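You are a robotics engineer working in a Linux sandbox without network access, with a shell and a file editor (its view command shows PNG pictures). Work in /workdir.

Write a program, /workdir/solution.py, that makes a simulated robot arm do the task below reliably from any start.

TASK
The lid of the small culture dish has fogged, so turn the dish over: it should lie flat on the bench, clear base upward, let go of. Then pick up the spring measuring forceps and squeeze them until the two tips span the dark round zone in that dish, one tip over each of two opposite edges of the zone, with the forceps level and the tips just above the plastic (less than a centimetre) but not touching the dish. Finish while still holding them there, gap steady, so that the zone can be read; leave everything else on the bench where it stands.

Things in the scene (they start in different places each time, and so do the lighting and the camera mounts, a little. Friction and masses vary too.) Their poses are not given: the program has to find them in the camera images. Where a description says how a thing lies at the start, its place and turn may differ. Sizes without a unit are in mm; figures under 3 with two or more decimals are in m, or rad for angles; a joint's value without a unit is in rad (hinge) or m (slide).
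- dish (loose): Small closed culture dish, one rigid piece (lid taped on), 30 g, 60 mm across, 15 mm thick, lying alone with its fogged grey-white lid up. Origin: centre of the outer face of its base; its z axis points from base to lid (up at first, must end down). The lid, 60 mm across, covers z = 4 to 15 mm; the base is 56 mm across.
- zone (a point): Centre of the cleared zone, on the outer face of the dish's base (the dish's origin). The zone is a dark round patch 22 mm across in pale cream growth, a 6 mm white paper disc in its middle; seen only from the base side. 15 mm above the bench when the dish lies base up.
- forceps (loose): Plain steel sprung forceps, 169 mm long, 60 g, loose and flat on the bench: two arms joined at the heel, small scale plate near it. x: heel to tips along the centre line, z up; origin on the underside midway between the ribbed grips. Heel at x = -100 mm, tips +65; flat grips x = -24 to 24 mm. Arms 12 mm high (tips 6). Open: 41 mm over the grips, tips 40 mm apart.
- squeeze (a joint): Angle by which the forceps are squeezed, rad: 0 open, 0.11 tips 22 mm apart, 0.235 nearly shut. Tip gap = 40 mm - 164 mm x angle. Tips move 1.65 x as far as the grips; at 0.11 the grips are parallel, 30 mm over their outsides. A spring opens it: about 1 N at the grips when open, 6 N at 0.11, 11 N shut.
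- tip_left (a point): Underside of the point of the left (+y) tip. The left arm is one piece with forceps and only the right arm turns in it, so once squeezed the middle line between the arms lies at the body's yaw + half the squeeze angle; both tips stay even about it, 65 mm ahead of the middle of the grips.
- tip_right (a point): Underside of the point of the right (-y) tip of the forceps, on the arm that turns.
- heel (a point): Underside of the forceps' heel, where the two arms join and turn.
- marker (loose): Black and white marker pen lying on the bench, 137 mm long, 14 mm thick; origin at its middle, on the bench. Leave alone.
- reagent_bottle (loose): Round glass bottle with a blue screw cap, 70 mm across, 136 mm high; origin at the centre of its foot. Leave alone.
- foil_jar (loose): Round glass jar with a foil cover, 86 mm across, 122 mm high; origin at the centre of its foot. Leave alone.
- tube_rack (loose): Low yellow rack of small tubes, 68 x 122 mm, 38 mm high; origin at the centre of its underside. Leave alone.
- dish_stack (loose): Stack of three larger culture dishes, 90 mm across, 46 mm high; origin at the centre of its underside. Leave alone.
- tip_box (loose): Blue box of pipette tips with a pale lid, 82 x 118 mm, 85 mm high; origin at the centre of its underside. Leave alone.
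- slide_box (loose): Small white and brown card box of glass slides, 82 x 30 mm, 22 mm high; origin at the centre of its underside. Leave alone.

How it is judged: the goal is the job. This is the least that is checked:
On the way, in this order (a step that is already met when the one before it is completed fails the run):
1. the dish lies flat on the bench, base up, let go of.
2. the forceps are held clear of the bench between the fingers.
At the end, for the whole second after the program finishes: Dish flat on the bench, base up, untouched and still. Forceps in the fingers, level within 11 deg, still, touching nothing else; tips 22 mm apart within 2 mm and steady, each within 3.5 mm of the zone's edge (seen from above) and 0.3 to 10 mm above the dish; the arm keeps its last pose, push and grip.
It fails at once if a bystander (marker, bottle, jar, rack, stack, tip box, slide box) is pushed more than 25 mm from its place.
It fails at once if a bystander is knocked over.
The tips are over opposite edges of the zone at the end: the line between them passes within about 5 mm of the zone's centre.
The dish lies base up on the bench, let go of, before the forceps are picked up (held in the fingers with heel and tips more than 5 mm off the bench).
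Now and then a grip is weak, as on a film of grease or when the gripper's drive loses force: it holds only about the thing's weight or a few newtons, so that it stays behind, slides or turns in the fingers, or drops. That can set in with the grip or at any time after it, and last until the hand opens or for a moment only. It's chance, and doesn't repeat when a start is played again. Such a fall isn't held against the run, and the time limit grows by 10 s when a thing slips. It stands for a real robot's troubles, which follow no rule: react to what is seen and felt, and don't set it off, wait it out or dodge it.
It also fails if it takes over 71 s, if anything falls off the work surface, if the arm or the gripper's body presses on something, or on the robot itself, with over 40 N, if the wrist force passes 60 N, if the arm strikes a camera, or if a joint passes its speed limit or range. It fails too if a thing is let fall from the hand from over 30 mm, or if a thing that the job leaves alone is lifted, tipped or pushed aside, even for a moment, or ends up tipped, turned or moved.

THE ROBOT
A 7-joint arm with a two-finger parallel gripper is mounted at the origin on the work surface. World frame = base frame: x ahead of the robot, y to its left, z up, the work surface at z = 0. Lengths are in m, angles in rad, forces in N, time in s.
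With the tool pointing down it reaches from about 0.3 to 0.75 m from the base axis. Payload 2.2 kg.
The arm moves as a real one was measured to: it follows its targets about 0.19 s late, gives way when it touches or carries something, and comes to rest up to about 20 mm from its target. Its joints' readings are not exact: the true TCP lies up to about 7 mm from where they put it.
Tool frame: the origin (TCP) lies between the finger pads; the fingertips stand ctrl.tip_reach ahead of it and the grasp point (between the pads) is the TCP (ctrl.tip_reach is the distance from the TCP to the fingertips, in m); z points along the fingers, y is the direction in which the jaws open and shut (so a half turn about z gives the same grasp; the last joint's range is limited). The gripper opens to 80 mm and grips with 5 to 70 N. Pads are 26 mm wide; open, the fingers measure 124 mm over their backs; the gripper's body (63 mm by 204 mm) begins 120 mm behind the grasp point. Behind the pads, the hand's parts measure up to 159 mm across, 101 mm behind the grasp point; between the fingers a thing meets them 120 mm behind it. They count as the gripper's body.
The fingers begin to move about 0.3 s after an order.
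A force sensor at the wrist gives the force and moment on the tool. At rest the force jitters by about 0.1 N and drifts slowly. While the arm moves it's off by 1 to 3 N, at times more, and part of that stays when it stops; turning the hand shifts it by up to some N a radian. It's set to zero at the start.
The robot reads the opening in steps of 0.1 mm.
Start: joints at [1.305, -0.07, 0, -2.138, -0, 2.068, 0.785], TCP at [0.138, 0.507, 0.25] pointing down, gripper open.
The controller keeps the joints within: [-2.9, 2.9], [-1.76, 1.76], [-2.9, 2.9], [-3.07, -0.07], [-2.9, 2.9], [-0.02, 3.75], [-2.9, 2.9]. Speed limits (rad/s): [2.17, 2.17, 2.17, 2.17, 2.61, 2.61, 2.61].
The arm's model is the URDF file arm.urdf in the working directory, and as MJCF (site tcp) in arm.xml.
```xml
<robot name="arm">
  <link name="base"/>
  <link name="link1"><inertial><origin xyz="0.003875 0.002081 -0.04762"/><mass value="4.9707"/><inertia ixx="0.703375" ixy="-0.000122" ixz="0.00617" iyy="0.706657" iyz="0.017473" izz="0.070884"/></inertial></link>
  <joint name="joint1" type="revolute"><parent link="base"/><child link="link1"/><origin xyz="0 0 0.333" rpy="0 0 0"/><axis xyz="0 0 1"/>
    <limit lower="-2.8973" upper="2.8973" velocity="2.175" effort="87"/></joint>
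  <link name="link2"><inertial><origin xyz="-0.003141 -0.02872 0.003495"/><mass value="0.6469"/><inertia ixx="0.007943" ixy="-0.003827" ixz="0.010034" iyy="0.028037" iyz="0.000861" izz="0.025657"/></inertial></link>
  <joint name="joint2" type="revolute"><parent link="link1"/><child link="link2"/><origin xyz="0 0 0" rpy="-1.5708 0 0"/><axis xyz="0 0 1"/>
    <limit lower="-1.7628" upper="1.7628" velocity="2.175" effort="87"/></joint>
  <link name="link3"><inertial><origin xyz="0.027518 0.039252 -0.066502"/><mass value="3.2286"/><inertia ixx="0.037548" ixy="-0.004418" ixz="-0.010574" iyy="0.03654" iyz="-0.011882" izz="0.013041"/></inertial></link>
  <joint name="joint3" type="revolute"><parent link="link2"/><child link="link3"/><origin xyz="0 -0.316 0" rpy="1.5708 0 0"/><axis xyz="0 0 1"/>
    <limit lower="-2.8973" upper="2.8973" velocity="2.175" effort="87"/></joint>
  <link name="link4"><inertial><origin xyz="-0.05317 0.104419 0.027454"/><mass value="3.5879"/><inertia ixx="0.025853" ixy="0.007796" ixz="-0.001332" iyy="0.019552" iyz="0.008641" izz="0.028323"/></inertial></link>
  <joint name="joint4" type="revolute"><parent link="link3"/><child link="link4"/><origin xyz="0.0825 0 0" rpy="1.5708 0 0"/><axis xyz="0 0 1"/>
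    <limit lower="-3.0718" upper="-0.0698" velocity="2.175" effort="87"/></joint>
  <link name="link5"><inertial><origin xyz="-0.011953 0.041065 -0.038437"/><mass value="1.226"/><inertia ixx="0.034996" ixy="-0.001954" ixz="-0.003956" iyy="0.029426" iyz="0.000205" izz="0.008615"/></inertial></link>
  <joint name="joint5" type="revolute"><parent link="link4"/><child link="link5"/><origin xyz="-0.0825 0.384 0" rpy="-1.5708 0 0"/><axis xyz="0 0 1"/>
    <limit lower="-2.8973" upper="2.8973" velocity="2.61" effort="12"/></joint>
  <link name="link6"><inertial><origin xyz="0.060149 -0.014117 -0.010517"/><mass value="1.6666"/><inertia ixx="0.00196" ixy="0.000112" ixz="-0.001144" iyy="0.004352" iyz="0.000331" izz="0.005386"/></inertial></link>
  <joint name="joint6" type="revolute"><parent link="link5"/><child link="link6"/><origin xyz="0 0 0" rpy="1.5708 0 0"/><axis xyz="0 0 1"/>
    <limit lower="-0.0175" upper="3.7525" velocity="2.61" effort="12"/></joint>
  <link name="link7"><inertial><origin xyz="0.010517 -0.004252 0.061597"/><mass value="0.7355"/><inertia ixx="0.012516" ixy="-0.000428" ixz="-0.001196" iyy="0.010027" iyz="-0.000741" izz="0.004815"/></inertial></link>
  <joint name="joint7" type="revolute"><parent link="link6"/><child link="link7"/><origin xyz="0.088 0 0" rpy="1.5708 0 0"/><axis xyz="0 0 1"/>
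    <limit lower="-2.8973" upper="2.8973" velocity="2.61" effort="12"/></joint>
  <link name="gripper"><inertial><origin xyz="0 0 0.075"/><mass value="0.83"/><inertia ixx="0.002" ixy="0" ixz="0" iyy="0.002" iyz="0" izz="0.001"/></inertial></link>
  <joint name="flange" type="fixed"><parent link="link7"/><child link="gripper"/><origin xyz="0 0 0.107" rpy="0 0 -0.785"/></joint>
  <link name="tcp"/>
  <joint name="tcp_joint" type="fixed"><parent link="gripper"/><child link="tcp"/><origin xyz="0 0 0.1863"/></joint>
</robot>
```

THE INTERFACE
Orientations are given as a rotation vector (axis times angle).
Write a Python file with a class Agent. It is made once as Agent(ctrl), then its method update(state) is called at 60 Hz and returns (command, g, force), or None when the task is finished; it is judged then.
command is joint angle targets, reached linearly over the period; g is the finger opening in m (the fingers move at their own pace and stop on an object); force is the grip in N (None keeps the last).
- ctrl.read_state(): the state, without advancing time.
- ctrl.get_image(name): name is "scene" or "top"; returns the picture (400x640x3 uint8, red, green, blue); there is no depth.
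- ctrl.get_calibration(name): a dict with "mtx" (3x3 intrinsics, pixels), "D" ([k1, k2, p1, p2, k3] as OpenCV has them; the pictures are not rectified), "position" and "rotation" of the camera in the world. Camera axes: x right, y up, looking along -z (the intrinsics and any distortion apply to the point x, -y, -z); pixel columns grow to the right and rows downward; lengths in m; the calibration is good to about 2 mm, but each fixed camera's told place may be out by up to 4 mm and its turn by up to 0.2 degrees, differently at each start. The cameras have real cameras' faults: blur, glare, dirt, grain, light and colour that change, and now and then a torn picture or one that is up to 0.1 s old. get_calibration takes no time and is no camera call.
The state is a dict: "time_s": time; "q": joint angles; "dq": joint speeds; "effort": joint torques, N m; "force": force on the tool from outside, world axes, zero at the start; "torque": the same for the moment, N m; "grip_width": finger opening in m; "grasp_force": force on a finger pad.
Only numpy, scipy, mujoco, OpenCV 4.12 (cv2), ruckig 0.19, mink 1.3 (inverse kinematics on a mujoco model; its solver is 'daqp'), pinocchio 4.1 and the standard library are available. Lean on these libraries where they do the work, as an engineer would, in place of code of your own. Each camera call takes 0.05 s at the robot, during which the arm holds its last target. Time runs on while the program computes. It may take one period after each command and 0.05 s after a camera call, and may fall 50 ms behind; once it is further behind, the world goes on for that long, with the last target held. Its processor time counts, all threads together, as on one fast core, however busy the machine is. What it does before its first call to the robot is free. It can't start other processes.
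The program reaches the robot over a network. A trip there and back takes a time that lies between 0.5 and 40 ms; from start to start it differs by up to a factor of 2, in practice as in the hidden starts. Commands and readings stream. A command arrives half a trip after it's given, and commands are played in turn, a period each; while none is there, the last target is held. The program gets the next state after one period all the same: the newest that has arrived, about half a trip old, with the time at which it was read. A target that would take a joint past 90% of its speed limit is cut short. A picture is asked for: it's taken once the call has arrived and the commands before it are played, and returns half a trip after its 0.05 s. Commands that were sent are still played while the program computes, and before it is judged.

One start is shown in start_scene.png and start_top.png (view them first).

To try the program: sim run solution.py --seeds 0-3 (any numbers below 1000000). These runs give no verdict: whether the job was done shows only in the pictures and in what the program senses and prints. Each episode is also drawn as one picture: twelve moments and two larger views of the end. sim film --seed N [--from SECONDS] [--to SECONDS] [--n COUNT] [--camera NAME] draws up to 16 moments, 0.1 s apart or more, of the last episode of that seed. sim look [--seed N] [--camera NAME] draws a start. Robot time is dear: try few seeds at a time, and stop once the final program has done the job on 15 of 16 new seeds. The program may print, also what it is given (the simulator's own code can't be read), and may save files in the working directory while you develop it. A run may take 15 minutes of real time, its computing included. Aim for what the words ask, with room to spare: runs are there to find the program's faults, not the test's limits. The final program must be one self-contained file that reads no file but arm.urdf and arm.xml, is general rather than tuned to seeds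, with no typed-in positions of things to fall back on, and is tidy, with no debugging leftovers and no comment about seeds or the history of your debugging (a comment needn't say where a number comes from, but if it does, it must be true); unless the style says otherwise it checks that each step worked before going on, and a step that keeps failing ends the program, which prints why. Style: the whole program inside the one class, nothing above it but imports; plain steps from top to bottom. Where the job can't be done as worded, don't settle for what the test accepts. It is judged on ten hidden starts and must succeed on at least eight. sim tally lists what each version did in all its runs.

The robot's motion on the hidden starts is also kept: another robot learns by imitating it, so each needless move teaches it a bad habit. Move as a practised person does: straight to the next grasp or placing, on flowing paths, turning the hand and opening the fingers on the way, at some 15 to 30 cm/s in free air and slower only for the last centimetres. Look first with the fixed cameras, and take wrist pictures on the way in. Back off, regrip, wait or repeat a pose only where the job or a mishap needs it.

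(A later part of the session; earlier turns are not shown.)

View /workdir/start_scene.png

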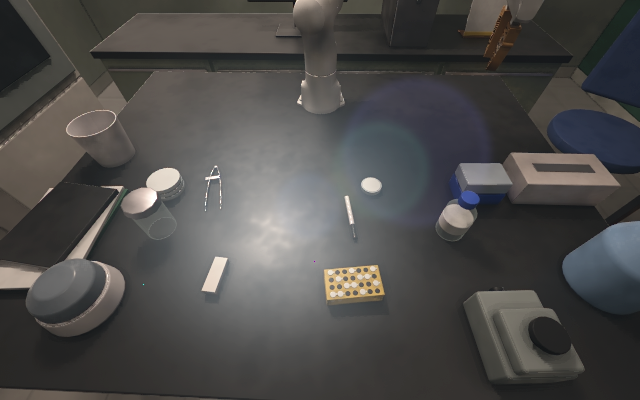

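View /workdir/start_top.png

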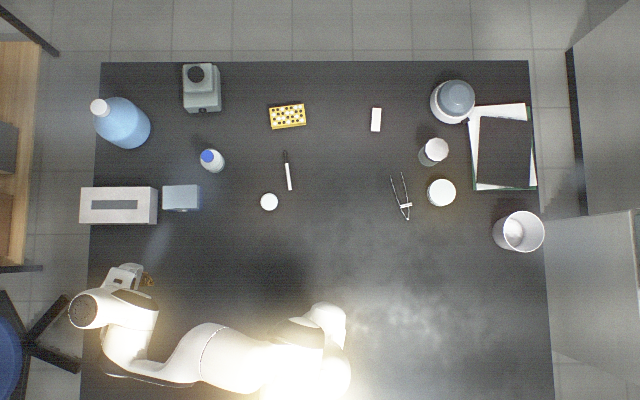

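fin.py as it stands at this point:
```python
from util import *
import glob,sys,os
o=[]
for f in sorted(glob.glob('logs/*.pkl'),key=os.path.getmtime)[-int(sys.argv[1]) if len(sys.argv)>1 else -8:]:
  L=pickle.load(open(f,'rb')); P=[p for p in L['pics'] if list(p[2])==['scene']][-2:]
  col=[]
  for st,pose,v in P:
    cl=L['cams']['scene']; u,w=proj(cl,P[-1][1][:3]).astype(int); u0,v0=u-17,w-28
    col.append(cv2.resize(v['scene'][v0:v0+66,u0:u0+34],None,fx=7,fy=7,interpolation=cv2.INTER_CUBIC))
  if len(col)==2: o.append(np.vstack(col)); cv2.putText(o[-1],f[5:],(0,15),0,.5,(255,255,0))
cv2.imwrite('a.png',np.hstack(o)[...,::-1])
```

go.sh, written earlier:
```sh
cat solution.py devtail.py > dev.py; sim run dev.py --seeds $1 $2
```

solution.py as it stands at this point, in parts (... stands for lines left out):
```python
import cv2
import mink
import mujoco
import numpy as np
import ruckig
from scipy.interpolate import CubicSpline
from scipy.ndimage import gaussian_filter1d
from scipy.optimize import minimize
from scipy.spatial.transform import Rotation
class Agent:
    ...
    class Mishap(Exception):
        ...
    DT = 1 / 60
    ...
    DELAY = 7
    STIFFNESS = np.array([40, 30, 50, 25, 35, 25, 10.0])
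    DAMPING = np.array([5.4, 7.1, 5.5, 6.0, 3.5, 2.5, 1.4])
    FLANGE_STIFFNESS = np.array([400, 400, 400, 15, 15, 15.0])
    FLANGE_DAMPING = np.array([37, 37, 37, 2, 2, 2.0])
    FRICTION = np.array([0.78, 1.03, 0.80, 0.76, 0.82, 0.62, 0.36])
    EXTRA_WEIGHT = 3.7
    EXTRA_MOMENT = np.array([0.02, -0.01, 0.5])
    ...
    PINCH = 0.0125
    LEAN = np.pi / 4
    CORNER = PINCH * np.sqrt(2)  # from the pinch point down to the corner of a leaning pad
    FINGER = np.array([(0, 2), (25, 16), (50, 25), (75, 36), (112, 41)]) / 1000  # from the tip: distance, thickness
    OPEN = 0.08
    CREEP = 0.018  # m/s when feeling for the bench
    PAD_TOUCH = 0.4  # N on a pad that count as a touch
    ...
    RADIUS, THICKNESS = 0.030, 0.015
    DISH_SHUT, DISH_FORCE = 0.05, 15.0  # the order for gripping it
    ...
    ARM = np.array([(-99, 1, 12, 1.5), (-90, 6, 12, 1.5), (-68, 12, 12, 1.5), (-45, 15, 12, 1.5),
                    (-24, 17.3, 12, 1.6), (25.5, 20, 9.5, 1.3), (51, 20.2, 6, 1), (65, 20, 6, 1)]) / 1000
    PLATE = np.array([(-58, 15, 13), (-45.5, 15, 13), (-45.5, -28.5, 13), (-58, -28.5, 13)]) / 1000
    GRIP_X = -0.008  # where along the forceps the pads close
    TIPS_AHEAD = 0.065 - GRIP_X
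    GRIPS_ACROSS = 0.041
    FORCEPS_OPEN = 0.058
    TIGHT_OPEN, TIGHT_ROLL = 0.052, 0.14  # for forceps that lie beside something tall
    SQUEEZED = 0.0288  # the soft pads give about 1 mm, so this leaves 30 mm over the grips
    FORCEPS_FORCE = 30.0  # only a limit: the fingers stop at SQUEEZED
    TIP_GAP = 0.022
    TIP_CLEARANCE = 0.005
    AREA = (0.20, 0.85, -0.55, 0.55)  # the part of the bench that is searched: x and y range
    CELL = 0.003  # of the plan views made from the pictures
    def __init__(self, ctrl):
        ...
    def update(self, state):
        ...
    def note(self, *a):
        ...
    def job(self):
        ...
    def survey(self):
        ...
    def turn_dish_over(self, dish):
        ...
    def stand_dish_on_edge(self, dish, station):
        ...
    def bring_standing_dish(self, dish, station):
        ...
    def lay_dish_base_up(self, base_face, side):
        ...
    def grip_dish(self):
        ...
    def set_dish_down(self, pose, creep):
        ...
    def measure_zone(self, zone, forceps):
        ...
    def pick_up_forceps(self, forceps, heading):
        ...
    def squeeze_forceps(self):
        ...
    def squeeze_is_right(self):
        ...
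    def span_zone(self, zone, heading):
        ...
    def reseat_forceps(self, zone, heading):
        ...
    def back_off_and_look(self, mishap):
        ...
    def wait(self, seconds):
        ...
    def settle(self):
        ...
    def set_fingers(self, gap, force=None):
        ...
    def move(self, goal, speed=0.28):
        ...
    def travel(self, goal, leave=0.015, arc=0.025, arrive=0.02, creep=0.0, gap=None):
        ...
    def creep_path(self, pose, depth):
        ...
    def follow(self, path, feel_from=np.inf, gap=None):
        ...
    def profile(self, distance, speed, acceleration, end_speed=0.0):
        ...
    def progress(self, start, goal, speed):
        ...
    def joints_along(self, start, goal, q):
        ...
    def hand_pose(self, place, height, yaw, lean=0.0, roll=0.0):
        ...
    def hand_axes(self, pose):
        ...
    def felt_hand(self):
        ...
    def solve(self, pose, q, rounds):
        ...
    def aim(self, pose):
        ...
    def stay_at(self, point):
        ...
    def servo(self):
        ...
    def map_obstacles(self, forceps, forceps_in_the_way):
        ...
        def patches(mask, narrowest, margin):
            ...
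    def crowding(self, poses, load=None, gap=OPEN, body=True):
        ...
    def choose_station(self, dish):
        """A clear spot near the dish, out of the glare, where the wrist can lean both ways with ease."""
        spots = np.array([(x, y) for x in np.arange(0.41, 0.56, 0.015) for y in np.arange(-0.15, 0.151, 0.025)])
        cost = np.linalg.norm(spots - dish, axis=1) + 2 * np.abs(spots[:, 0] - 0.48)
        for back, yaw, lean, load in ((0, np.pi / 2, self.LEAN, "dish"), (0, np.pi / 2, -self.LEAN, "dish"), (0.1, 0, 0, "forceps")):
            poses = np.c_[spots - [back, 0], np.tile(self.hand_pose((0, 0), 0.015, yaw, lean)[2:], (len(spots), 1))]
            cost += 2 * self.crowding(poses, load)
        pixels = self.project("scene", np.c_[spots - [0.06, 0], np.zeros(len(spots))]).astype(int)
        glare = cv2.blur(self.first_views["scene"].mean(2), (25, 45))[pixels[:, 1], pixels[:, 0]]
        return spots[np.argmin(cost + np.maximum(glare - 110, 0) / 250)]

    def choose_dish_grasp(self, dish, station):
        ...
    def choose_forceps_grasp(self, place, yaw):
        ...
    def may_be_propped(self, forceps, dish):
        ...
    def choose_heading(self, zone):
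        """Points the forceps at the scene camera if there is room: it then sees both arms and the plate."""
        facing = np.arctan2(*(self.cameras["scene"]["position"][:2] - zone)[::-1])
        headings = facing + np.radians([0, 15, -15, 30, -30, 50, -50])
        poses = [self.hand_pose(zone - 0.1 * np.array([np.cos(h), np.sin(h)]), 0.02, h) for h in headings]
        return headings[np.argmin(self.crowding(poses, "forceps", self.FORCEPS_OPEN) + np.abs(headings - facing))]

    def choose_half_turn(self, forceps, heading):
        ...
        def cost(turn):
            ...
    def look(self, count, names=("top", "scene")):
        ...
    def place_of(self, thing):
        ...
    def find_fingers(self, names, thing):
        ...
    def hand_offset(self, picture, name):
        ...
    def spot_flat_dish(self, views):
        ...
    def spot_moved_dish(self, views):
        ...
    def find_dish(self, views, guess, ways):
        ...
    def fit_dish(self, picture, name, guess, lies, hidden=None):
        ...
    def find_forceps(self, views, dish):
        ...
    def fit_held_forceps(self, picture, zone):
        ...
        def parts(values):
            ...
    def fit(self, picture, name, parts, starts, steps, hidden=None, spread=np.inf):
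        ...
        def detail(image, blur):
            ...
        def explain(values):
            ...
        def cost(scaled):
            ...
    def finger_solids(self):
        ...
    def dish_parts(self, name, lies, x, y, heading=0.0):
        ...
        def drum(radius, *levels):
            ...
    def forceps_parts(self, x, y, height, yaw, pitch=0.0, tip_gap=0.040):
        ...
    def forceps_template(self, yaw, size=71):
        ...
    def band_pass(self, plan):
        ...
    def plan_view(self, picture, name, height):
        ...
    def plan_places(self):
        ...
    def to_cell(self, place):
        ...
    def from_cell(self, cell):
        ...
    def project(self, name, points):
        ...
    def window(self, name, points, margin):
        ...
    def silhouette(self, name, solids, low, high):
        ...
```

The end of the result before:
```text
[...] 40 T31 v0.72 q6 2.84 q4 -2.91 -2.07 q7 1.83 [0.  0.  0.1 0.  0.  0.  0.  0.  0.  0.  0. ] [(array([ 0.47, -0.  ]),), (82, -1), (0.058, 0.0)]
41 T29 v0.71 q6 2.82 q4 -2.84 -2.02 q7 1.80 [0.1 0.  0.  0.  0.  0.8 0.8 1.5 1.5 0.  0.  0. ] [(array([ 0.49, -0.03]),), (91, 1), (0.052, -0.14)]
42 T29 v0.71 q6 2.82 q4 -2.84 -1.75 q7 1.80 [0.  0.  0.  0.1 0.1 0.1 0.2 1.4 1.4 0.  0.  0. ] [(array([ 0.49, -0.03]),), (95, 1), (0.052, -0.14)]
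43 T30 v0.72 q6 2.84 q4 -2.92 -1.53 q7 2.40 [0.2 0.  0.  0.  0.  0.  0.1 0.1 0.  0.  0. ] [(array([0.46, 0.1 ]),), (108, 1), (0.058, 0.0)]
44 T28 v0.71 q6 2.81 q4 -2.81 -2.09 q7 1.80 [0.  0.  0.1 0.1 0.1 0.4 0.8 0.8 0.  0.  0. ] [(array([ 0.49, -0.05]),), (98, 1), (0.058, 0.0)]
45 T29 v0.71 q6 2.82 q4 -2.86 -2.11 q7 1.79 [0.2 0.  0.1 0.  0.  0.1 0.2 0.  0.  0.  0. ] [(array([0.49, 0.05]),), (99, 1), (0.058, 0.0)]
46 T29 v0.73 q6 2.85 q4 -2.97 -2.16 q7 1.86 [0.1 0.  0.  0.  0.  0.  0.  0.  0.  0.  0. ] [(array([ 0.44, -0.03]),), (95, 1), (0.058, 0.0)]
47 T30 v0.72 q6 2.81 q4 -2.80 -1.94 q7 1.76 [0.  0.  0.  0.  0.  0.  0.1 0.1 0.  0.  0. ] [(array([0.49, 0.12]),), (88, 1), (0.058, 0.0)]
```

```bash
cd /workdir; python - <<'E'
s=open('solution.py').read()
def rep(a,b):
    global s
    assert s.count(a)==1,(s.count(a),a)
    s=s.replace(a,b)
rep("np.arange(0.41, 0.56, 0.015) for y in np.arange(-0.15, 0.151, 0.025)","np.arange(0.455, 0.6, 0.015) for y in np.arange(-0.18, 0.181, 0.02)")
rep("2 * np.abs(spots[:, 0] - 0.48)","1.5 * np.abs(spots[:, 0] - 0.485)")
rep("""        headings = facing + np.radians([0, 15, -15, 30, -30, 50, -50])
        poses = [self.hand_pose(zone - 0.1 * np.array([np.cos(h), np.sin(h)]), 0.02, h) for h in headings]
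        return headings[np.argmin(self.crowding(poses, "forceps", self.FORCEPS_OPEN) + np.abs(headings - facing))]
""","""        headings = facing + np.radians([0, 15, -15, 30, -30, 50, -50, 75, -75])
        poses = np.array([self.hand_pose(zone - 0.11 * np.array([np.cos(h), np.sin(h)]), 0.02, h) for h in headings])
        too_near_the_base = np.maximum(0.34 - np.linalg.norm(poses[:, :2], axis=1), 0)
        cost = self.crowding(poses, "forceps", self.FORCEPS_OPEN) + np.abs(headings - facing) + 100 * too_near_the_base
        return headings[np.argmin(cost)]
""")
open('solution.py','w').write(s)
E
for r in "0 12" "12 24" "24 36" "36 48"; do python dry.py $r > "dry_$r.txt" & done; wait; cat dry_*.txt | awk '{ if ($0 ~ /^(6|18|33|38|46|43|37) /) print }'; cat dry_*.txt | cut -d' ' -f7 | sort | tail -1; rm logs/*; sh go.sh 100-107 > o.txt; grep -v -e costs -e swung -e drawn -e printed o.txt | cut -c1-170; python fin.py
```

View /workdir/a.png

```text
6 T29 v0.64 q6 2.71 q4 -2.52 -1.49 q7 1.65 [0.  0.  0.  0.  0.  1.1 1.2 1.7 1.6 0.  0.  0. ] [(array([ 0.59, -0.  ]),), (96, 1), (0.052, -0.14)]
18 T31 v0.71 q6 2.82 q4 -2.86 -1.94 q7 1.81 [0.  0.  0.1 0.  0.  0.4 0.4 1.4 1.4 0.  0.  0. ] [(array([ 0.49, -0.  ]),), (85, -1), (0.052, 0.14)]
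33 T31 v0.72 q6 2.84 q4 -2.94 -1.98 q7 1.84 [0.  0.  0.2 0.3 1.4 0.  0.  0.  0.  0.  0. ] [(array([0.46, 0.04]),), (80, -1), (0.058, 0.0)]
37 T29 v0.72 q6 2.84 q4 -2.94 -2.16 q7 2.17 [0.  0.  0.  0.  0.2 0.  0.  0.  0.  0.  0. ] [(array([0.46, 0.04]),), (90, -1), (0.058, 0.0)]
38 T30 v0.72 q6 2.82 q4 -2.85 -2.02 q7 1.83 [0.  0.  0.1 0.  0.  0.2 0.3 1.5 1.6 0.  0.  0. ] [(array([ 0.47, -0.06]),), (85, 1), (0.052, -0.14)]
43 T30 v0.72 q6 2.84 q4 -2.92 -1.53 q7 2.40 [0.2 0.  0.  0.  0.  0.  0.1 0.1 0.  0.  0. ] [(array([0.46, 0.1 ]),), (108, 1), (0.058, 0.0)]
46 T29 v0.72 q6 2.84 q4 -2.93 -2.16 q7 1.84 [0.1 0.  0.  0.1 0.1 0.  0.  0.  0.  0.  0. ] [(array([ 0.46, -0.02]),), (95, 1), (0.058, 0.0)]
-2.94
seed 100: ran (27.5 s, 0.47 s of it while the program computed)
  peaks (forces smoothed over 0.04 s; joint_speed as a share of its limit): {'wrist_N': 5.8, 'joint_speed': 0.73}
    0.0 station [ 0.455 -0.04 ]
    4.2 fingers top [-0.0028  0.0016] 0.9125438332557678 [ 0.0017 -0.0045]
    4.2 fingers scene [-0.0053  0.0008] 0.8575526475906372 [0.0071 0.004 ]
    4.2 moved [ 0.0031 -0.0022]
    5.8 touch dish [0.5906 0.187  0.0173 1.6207 0.7844 0.0391]
    6.5 gripped 0.057246000000000005 15.122194853238398
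    10.2 stood 0.03438774933810435
    13.2 gripped 0.057105 14.999980330467224
    17.1 laid 0.02004821531192207
    17.1 zone top True 0.8629483741468846
    17.1 grasp 0.058 0.0
    19.5 fingers scene [-0.0052  0.0034] 0.68692547082901 [0.0027 0.0031]
    19.5 moved [0. 0.]
    20.9 touch forceps [ 0.5045 -0.1238  0.0142  0.3683 -0.      0.    ] 0.0021024205530198424
    21.7 squeezed 0.029046000000000002 6.615684404969215 0.0004775921780351758
    23.9 centre [ 0.4487 -0.0616] 0.8925649094757099 True [-0.0039 -0.0062]
    23.9 inhand [ 0.0017  0.0007 -0.006   0.0061]
    24.3 held [0.0166 0.0008] 0.006082592497897963 0.6476825525883607 0.00928334891796112 (array([-0.0055,  0.0025]), 0.896327018737793)
    25.3 centre [ 0.4485 -0.0615] 0.8177572487929454 True [-0.0001  0.0001]
    25.3 inhand [ 0.0007  0.0007 -0.0076  0.0225]
    25.7 held [0.0009 0.0003] 0.02254673255738453 0.7237894093836893 0.009537935256958008 (array([-0.0045,  0.0026]), 0.8254287838935852)
    25.7 final -5.5455440586306415e-05
    Done: the dish lies base up and the tips span the zone.
    logs/264761.pkl
seed 101: ran (29.45 s, 0.49 s of it while the program computed)
  peaks (forces smoothed over 0.04 s; joint_speed as a share of its limit): {'wrist_N': 5.0, 'joint_speed': 0.72}
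    0.0 station [0.485 0.06 ]
    5.4 fingers top [-0.0012  0.0032] 0.9693183302879333 [ 0.0007 -0.0038]
    5.4 fingers scene [0.0019 0.014 ] 0.773198664188385 [-0.0003 -0.0121]
    5.4 moved [ 0.0006 -0.0042]
    6.8 touch dish [ 0.5942 -0.2512  0.021   1.4382 -0.7785  0.1038]
    7.5 gripped 0.057246000000000005 15.065729669131542
    11.7 stood 0.026203651075215866
    14.6 gripped 0.057105 14.99998927116394
    18.8 laid 0.01369810361745431
    18.8 zone top True 0.9365423664687937
    18.8 grasp 0.058 0.0
    21.1 fingers scene [-0.001   0.0041] 0.9372926950454712 [0.0014 0.0018]
    21.1 moved [0.0013 0.0017]
    22.7 touch forceps [ 0.5498  0.1988  0.0146  3.0128  0.     -0.    ] -0.0012132816726966138
    23.6 squeezed 0.029046000000000002 7.200696423242334 4.221931513911231e-05
    25.7 centre [0.4873 0.0876] 0.8562186615163713 True [0.0033 0.0015]
    25.7 inhand [ 0.0004 -0.0004 -0.0052  0.0131]
    26.1 held [0.0229 0.0025] 0.01309408941795482 0.7503999706295343 0.004820153117179871 (array([-0.001 ,  0.0029]), 0.9282850623130798)
    27.2 centre [0.4873 0.0876] 0.8121153904733839 True [0. 0.]
    27.2 inhand [ 0.0005 -0.0005 -0.002   0.0197]
    27.7 held [ 0.0002 -0.0002] 0.01973671557664602 0.7511494810156312 0.004820153117179871 (array([-0.001 ,  0.0031]), 0.9258970022201538)
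    27.7 final -6.707070864720582e-05
    Done: the dish lies base up and the tips span the zone.
    logs/253801.pkl
seed 102: ran (28.62 s, 0.43 s of it while the program computed)
  peaks (forces smoothed over 0.04 s; joint_speed as a share of its limit): {'wrist_N': 5.43, 'joint_speed': 0.72}
    0.0 station [0.485 0.06 ]
    4.2 fingers top [0.0047 0.0095] 0.9061037302017212 [-0.0017 -0.0069]
    4.2 fingers scene [-0.0046  0.0021] 0.9463329315185547 [ 0.0015 -0.0048]
    4.2 moved [ 0.0002 -0.0057]
    5.9 touch dish [ 0.6347  0.1548  0.0173  1.5567  0.7853 -0.0111]
    6.6 gripped 0.057246000000000005 15.15788590097145
    10.3 stood 0.032727337049416674
    13.3 gripped 0.057105 15.000027269124985
    17.1 laid 0.020204250848049995
    17.1 zone top True 0.9549609276289623
    17.1 grasp 0.058 0.0
    20.3 fingers scene [-0.0022  0.0027] 0.9570088982582092 [-0.0002  0.0005]
    20.3 moved [-0.0002  0.0004]
    21.7 touch forceps [ 0.521  -0.1784  0.0146  3.026   0.     -0.    ] 0.0025077764536626454
    22.6 squeezed 0.029046000000000002 6.513524365145713 0.00022041687077010638
    25.0 centre [0.4774 0.0388] 0.8996122247876124 True [-0.0055 -0.002 ]
    25.0 inhand [-0.0016  0.     -0.003   0.0173]
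    25.4 held [0.0183 0.0002] 0.017278060913085938 0.5234965155519808 0.004046335816383362 (array([-0.0043, -0.0002]), 0.9593254923820496)
    26.4 centre [0.4774 0.0388] 0.8067636870425239 True [0. 0.]
    26.4 inhand [-0.0026  0.0001  0.0019  0.0095]
    26.9 held [ 0.0008 -0.0008] 0.009527911419208977 0.7054477095838984 0.004046335816383362 (array([-0.0036,  0.    ]), 0.9599065780639648)
    26.9 final -7.005165301443572e-06
    Done: the dish lies base up and the tips span the zone.
    logs/246893.pkl
seed 103: ran (30.3 s, 0.55 s of it while the program computed)
  peaks (forces smoothed over 0.04 s; joint_speed as a share of its limit): {'wrist_N': 3.88, 'joint_speed': 0.73}
    0.0 station [ 0.485 -0.16 ]
    4.8 fingers top [-0.003   0.0088] 0.9770271182060242 [ 0.0031 -0.0027]
    4.8 fingers scene [-0.0027 -0.0001] 0.9188463687896729 [ 0.0027 -0.0068]
    4.8 moved [ 0.0029 -0.0042]
    6.3 touch dish [ 0.4641 -0.1173  0.0191  1.5921 -0.7852 -0.0167]
    7.0 gripped 0.057246000000000005 15.061253944404598
    10.8 stood 0.034777415433576986
    13.8 gripped 0.055836000000000004 15.000036153942347
    17.9 laid 0.015035613420313787
    17.9 zone top True 0.8806298559903377
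    17.9 grasp 0.058 0.0
    21.0 fingers scene [-0.0088 -0.0015] 0.8753143548965454 [ 0.0058 -0.0011]
    21.0 moved [ 0.0033 -0.0006]
    22.5 touch forceps [ 0.5969  0.2405  0.0149  0.3832 -0.      0.    ] 0.0009605853724150119
    23.4 squeezed 0.029046000000000002 6.631382379200659 0.0001411161647512718
    26.6 centre [ 0.4863 -0.1383] 0.8225139572882697 True [0.0076 0.0018]
    26.6 inhand [-0.004   0.0002 -0.0145  0.0178]
    27.0 held [0.024  0.0089] 0.01777372630313039 0.7623054865685588 0.0033049285411834717 (array([-0.0003,  0.0003]), 0.9494170546531677)
    28.1 centre [ 0.4865 -0.1381] 0.7378491086695173 True [0.0001 0.0001]
    28.1 inhand [-0.0028  0.0001 -0.0045  0.0034]
    28.5 held [ 0.0011 -0.0005] 0.0034118735241190734 0.7544335095383358 0.0033049285411834717 (array([-0.0019, -0.0002]), 0.9347882270812988)
    28.5 final 9.992502132114e-06
    Done: the dish lies base up and the tips span the zone.
    logs/258985.pkl
seed 104: ran (28.63 s, 0.49 s of it while the program computed)
  peaks (forces smoothed over 0.04 s; joint_speed as a share of its limit): {'wrist_N': 4.2, 'joint_speed': 0.71}
    0.0 station [0.515 0.12 ]
    4.0 fingers top [-0.0061  0.0107] 0.7873986959457397 [ 0.002  -0.0106]
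    4.0 fingers scene [-0.0026 -0.0011] 0.8287715315818787 [0.0073 0.001 ]
    4.0 moved [ 0.0051 -0.0038]
    5.6 touch dish [ 0.6414  0.2972  0.0177  1.4891  0.7828 -0.0641]
    6.3 gripped 0.057246000000000005 15.171733466122532
    10.2 stood 0.031396578173547934
    13.2 gripped 0.055554000000000006 14.999994862591848
    17.1 laid 0.01838819464965817
    17.1 zone top True 0.8502199704449771
    17.1 grasp 0.058 0.0
    20.2 fingers scene [0.0004 0.0055] 0.9374861121177673 [-0.002  -0.0015]
    20.2 moved [-0.0017 -0.0014]
    21.7 touch forceps [ 0.5243 -0.135   0.0143  3.1098  0.      0.    ] 0.001823986724078852
    22.5 squeezed 0.029046000000000002 6.521757455921033 0.00039672180474812496
    25.0 centre [0.5123 0.101 ] 0.8882961062984087 True [-0.0029 -0.0026]
    25.0 inhand [-0.0008 -0.0005 -0.0028 -0.0004]
    25.4 held [ 0.0187 -0.001 ] -0.00037178232008173496 0.7650834806165309 0.0037097185850143433 (array([-0.0005,  0.0026]), 0.9420464038848877)
    26.5 centre [0.5123 0.101 ] 0.8084131837746816 True [0. 0.]
    26.5 inhand [-0.0012 -0.     -0.0039  0.0026]
    26.9 held [-0.0001  0.0002] 0.002642376720905304 0.7786672919640018 0.0037097185850143433 (array([0.0003, 0.002 ]), 0.9455733895301819)
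    26.9 final 5.082285569189826e-06
    Done: the dish lies base up and the tips span the zone.
    logs/271895.pkl
seed 105: ran (28.72 s, 0.44 s of it while the program computed)
  peaks (forces smoothed over 0.04 s; joint_speed as a share of its limit): {'wrist_N': 4.24, 'joint_speed': 0.7}
    0.0 station [0.545 0.18 ]
    4.3 fingers top [0.0079 0.0089] 0.8973234295845032 [-0.0023 -0.005 ]
    4.3 fingers scene [-0.0074 -0.0001] 0.895418643951416 [ 0.0028 -0.0031]
    4.3 moved [ 0.0005 -0.004 ]
    6.0 touch dish [0.6506 0.2056 0.0173 1.6208 0.7844 0.0392]
    6.7 gripped 0.057246000000000005 15.210960725380573
    10.5 stood 0.03063345375670874
    13.5 gripped 0.057105 15.000011399388313
    17.2 laid 0.02153698831529595
    17.2 zone top True 0.9321617195055472
    17.2 grasp 0.058 0.0
    19.9 fingers scene [-0.0035  0.0016] 0.9628744721412659 [-0.0018 -0.0037]
    19.9 moved [-0.0014 -0.0027]
    21.4 touch forceps [ 0.5374 -0.1504  0.0147  0.3721 -0.      0.    ] 0.00255969807473945
    22.2 squeezed 0.029046000000000002 6.627375483512878 0.00021569290770344016
    24.9 centre [0.5334 0.1591] 0.906136344328083 True [-0.0076  0.0004]
    24.9 inhand [-0.0023  0.0005  0.0117  0.0379]
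    25.4 held [ 0.0157 -0.0048] 0.03789572827285593 0.6946856645491558 0.016347169876098633 (array([-0.0061, -0.0016]), 0.9613518714904785)
    26.4 centre [0.533  0.1593] 0.8389407296389781 True [-0.0005  0.0002]
    26.4 inhand [-0.0027  0.0004  0.0052  0.0106]
    26.9 held [0.0016 0.0002] 0.010596246719360351 0.321754185293036 0.016347169876098633 (array([-0.0073, -0.0011]), 0.9602516889572144)
    26.9 final -0.0005594445502823397
    Done: the dish lies base up and the tips span the zone.
    logs/242832.pkl
seed 106: ran (31.71 s, 0.45 s of it while the program computed)
  peaks (forces smoothed over 0.04 s; joint_speed as a share of its limit): {'wrist_N': 4.62, 'joint_speed': 0.72}
    0.0 station [ 0.485 -0.1  ]
    5.1 fingers top [-0.0033 -0.0017] 0.9549268484115601 [0.0039 0.0013]
    5.1 fingers scene [-0.0066  0.0039] 0.8431316018104553 [ 0.006  -0.0035]
    5.1 moved [0.0045 0.0001]
    6.7 touch dish [ 0.5595 -0.1835  0.0203  1.5131 -0.7841  0.0453]
    7.4 gripped 0.057246000000000005 15.07760217806208
    11.4 stood 0.028323390322906095
    14.4 gripped 0.057105 14.999982118606567
    18.6 laid 0.013636170181656738
    18.6 zone top True 0.9526768591160553
    18.6 grasp 0.052 0.14
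    21.9 fingers scene [-0.0074  0.0025] 0.9178513884544373 [ 0.0015 -0.0012]
    21.9 moved [ 0.0014 -0.0012]
    23.4 touch forceps [ 0.5909  0.2474  0.0183 -0.3171  0.133  -0.0437] -0.00038919155481623863
    24.9 squeezed 0.029046000000000002 6.6262733191251755 0.0007880865598916698
    27.8 centre [ 0.4839 -0.0746] 0.8987272162078086 True [0.0063 0.001 ]
    27.8 inhand [0.0003 0.0004 0.0097 0.0143]
    28.3 held [0.024  0.0053] 0.014325318170425021 0.674099862082225 0.015029087662696838 (array([-0.0055,  0.0008]), 0.9475807547569275)
    29.4 centre [ 0.4839 -0.0746] 0.8072544473935693 True [0. 0.]
    29.4 inhand [-0.0011  0.0001  0.0007  0.0136]
    29.9 held [0.0001 0.0008] 0.0135693359375 0.6364895455466875 0.015029087662696838 (array([-0.0045,  0.0011]), 0.9234535694122314)
    29.9 final -0.0004321932987710886
    Done: the dish lies base up and the tips span the zone.
    logs/245589.pkl
seed 107: ran (28.59 s, 0.47 s of it while the program computed)
  peaks (forces smoothed over 0.04 s; joint_speed as a share of its limit): {'wrist_N': 4.95, 'joint_speed': 0.72}
    0.0 station [0.485 0.12 ]
    3.9 fingers top [0.0009 0.0016] 0.9243012070655823 [-0.0025 -0.0045]
    3.9 fingers scene [ 0.0038 -0.0002] 0.9237337708473206 [-0.002   0.0036]
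    3.9 moved [-0.0023 -0.0008]
    5.5 touch dish [ 0.4842  0.2502  0.0172  1.5234  0.7845 -0.0372]
    6.3 gripped 0.057246000000000005 15.232722107466543
    9.9 stood 0.03631125849170406
    12.9 gripped 0.057105 14.999983012676239
    16.7 laid 0.020648689701341393
    16.7 zone top True 0.9150756346309544
    16.7 grasp 0.058 0.0
    19.7 fingers scene [0.005  0.0045] 0.9336096048355103 [-0.0009 -0.0001]
    19.7 moved [-0.0008 -0.0001]
    21.1 touch forceps [ 0.4177 -0.2831  0.0144  0.5521 -0.      0.    ] 0.002305586232358707
    22.0 squeezed 0.029046000000000002 6.489745527505875 0.0002841390892182466
    24.8 centre [0.4845 0.0989] 0.7486271287056621 True [-0.0055 -0.0038]
    24.8 inhand [-0.0007  0.0002  0.0059 -0.0071]
    25.3 held [ 0.0192 -0.0018] -0.007146053885226138 0.6089159004467525 0.014580711722373962 (array([ 0.0011, -0.0002]), 0.9266270995140076)
    26.3 centre [0.4845 0.0989] 0.6022980512587892 True [0. 0.]
    26.3 inhand [ 0.0005 -0.0002  0.0056  0.0005]
    26.8 held [-0.0006  0.0002] 0.0005208952755768337 0.6723440966372908 0.014580711722373962 (array([0.0005, 0.0002]), 0.9252316355705261)
    26.8 final -0.00023971248317292831
    Done: the dish lies base up and the tips span the zone.
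    logs/241841.pkl
8 run
```

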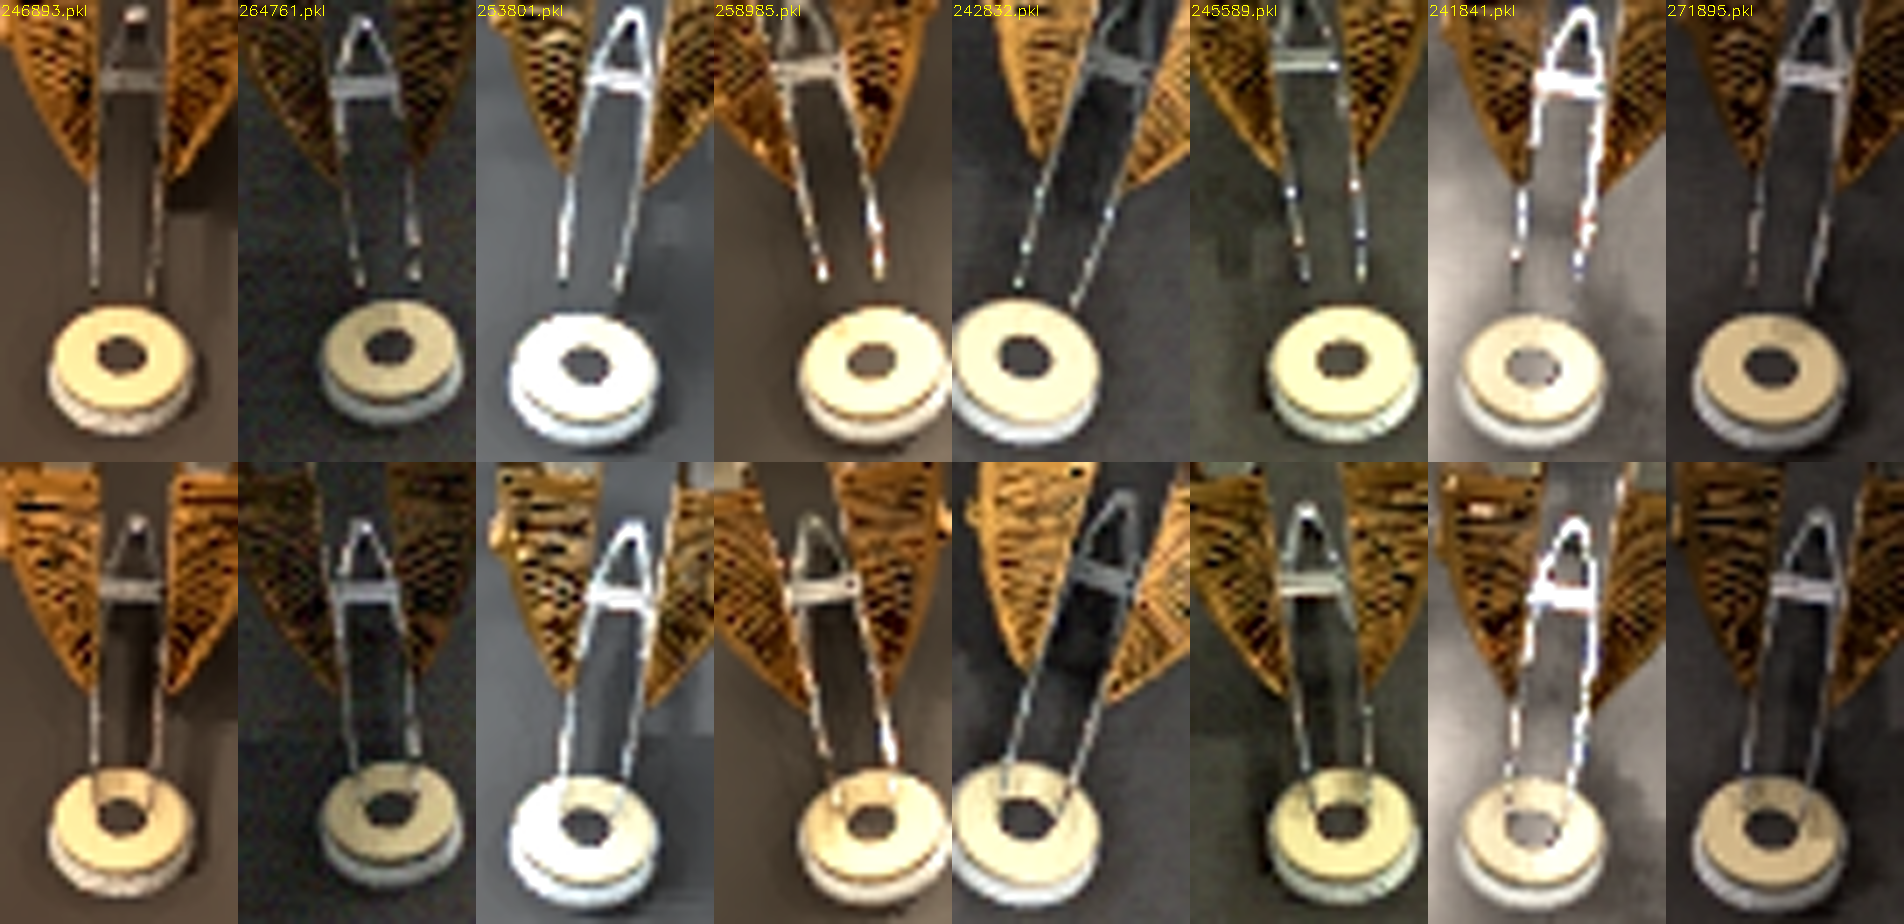

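```bash
cd /workdir; cat > truth.py <<'E'

Base=Agent
class Agent(Base):
    def job(s):
        yield from super().job()
        p0=s.felt_hand()[0]; P=s.pose.copy(); h=P[3]-s.half_turn; a=np.array([np.cos(h),np.sin(h)]); Q=[]
        for i in range(60): yield; Q.append(s.felt_hand()[0])
        f0=s.state['grasp_force']; R=[]
        for i in range(130):
            s.aim(s.pose-[0,0,.004/60,0,0,0]); yield; R.append(((p0[2]-s.felt_hand()[0][2])*1e3,s.state['grasp_force']-f0))
            if abs(R[-1][1])>.03: break
        print('drop mm, dforce',np.round(R[::8]+R[-2:],3).tolist())
        yield from s.move(P)
        yield from s.travel(s.hand_pose(P[:2]-.06*a,s.bench+s.PINCH,P[3]),leave=0,arc=.002,arrive=.02,creep=.006); yield from s.wait(.5)
        p1=s.felt_hand()[0]; print('floor diff mm',(p1[2]-s.PINCH-s.bench)*1e3)
        yield from s.set_fingers(.058)
        v=yield from s.back_off_and_look('check')
        d=s.find_dish(v,P[:2]+s.TIPS_AHEAD*a+s.offsets['top'],('base up',)); f=s.find_forceps(v,d)
        for n in v:
            tips=f[n]+s.TIPS_AHEAD*np.array([np.cos(f['heading']),np.sin(f['heading'])])+(p0-p1)[:2]; e=(tips-d[n])*1e3
            print(n,'along %.1f lateral %.1f'%(e@a,e@[-a[1],a[0]]),'yaw',round(f['heading']-h,3))
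E
cat solution.py truth.py > dev.py; sim run dev.py --seeds 108-111 | grep -v drawn
```

```text
seed 108: ran (38.75 s, 0.69 s of it while the program computed)
  peaks (forces smoothed over 0.04 s; joint_speed as a share of its limit): {'wrist_N': 5.6, 'joint_speed': 0.72}
  printed:
    Done: the dish lies base up and the tips span the zone.
    drop mm, dforce [[-0.001, 0.0], [0.014, 0.0], [-0.127, 0.0], [0.077, 0.0], [0.866, 0.0], [1.95, 0.0], [2.923, 0.0], [3.538, -0.0], [3.828, -0.0], [4.076, 0.0], [4.548, 0.0], [5.218, 0.0], [5.858, -0.002], [6.225, -0.015], [6.481, -0.02], [6.862, -0.018], [7.394, -0.004], [7.394, -0.004], [7.464, -0.002]]
    floor diff mm -0.8840154481421763
    Looking again: check.
    top along 0.8 lateral -1.1 yaw -0.008
    scene along 0.9 lateral -0.8 yaw -0.008
seed 109: ran (39.14 s, 0.67 s of it while the program computed)
  peaks (forces smoothed over 0.04 s; joint_speed as a share of its limit): {'wrist_N': 7.3, 'joint_speed': 0.79}
  printed:
    Done: the dish lies base up and the tips span the zone.
    drop mm, dforce [[0.001, -0.0], [0.075, -0.0], [0.471, 0.0], [1.127, -0.0], [1.754, -0.0], [2.262, -0.0], [2.812, -0.0], [3.394, -0.0], [3.926, -0.0], [4.428, -0.0], [4.946, -0.0], [5.483, -0.0], [6.019, -0.001], [6.501, -0.02], [6.686, -0.029], [6.731, -0.031]]
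    floor diff mm -0.7314653411059253
    Looking again: check.
    top along 0.4 lateral -0.8 yaw -0.015
    scene along -0.3 lateral -0.9 yaw -0.015
seed 110: ran (38.8 s, 0.71 s of it while the program computed)
  peaks (forces smoothed over 0.04 s; joint_speed as a share of its limit): {'wrist_N': 5.36, 'joint_speed': 0.68}
  printed:
    Done: the dish lies base up and the tips span the zone.
    drop mm, dforce [[-0.002, 0.0], [0.152, -0.001], [0.795, -0.0], [1.502, -0.0], [1.975, 0.0], [2.335, 0.0], [2.854, 0.0], [3.447, 0.0], [4.017, 0.0], [4.582, -0.0], [5.099, 0.0], [5.574, 0.0], [6.089, 0.0], [6.648, -0.012], [7.102, -0.025], [7.386, -0.01], [7.709, -0.004], [7.709, -0.004], [7.76, -0.004]]
    floor diff mm -1.0747832194762768
    Looking again: check.
    top along -1.2 lateral 0.4 yaw 0.021
    scene along 0.5 lateral 0.5 yaw 0.021
seed 111: ran (37.85 s, 0.68 s of it while the program computed)
  peaks (forces smoothed over 0.04 s; joint_speed as a share of its limit): {'wrist_N': 6.05, 'joint_speed': 0.72}
  printed:
    Done: the dish lies base up and the tips span the zone.
    drop mm, dforce [[0.001, -0.0], [0.01, -0.0], [-0.173, 0.0], [0.002, 0.0], [0.776, 0.0], [1.888, 0.0], [2.912, -0.0], [3.555, -0.0], [3.808, -0.0], [4.015, 0.0], [4.498, 0.0], [5.216, 0.0], [5.893, 0.012], [6.217, -0.001], [6.408, -0.009], [6.777, -0.012], [7.322, -0.016], [7.322, -0.016], [7.392, -0.017]]
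    floor diff mm -1.193336671431176
    Looking again: check.
    top along 3.0 lateral 0.6 yaw -0.0
    scene along 3.1 lateral -0.4 yaw -0.0
4 run
```

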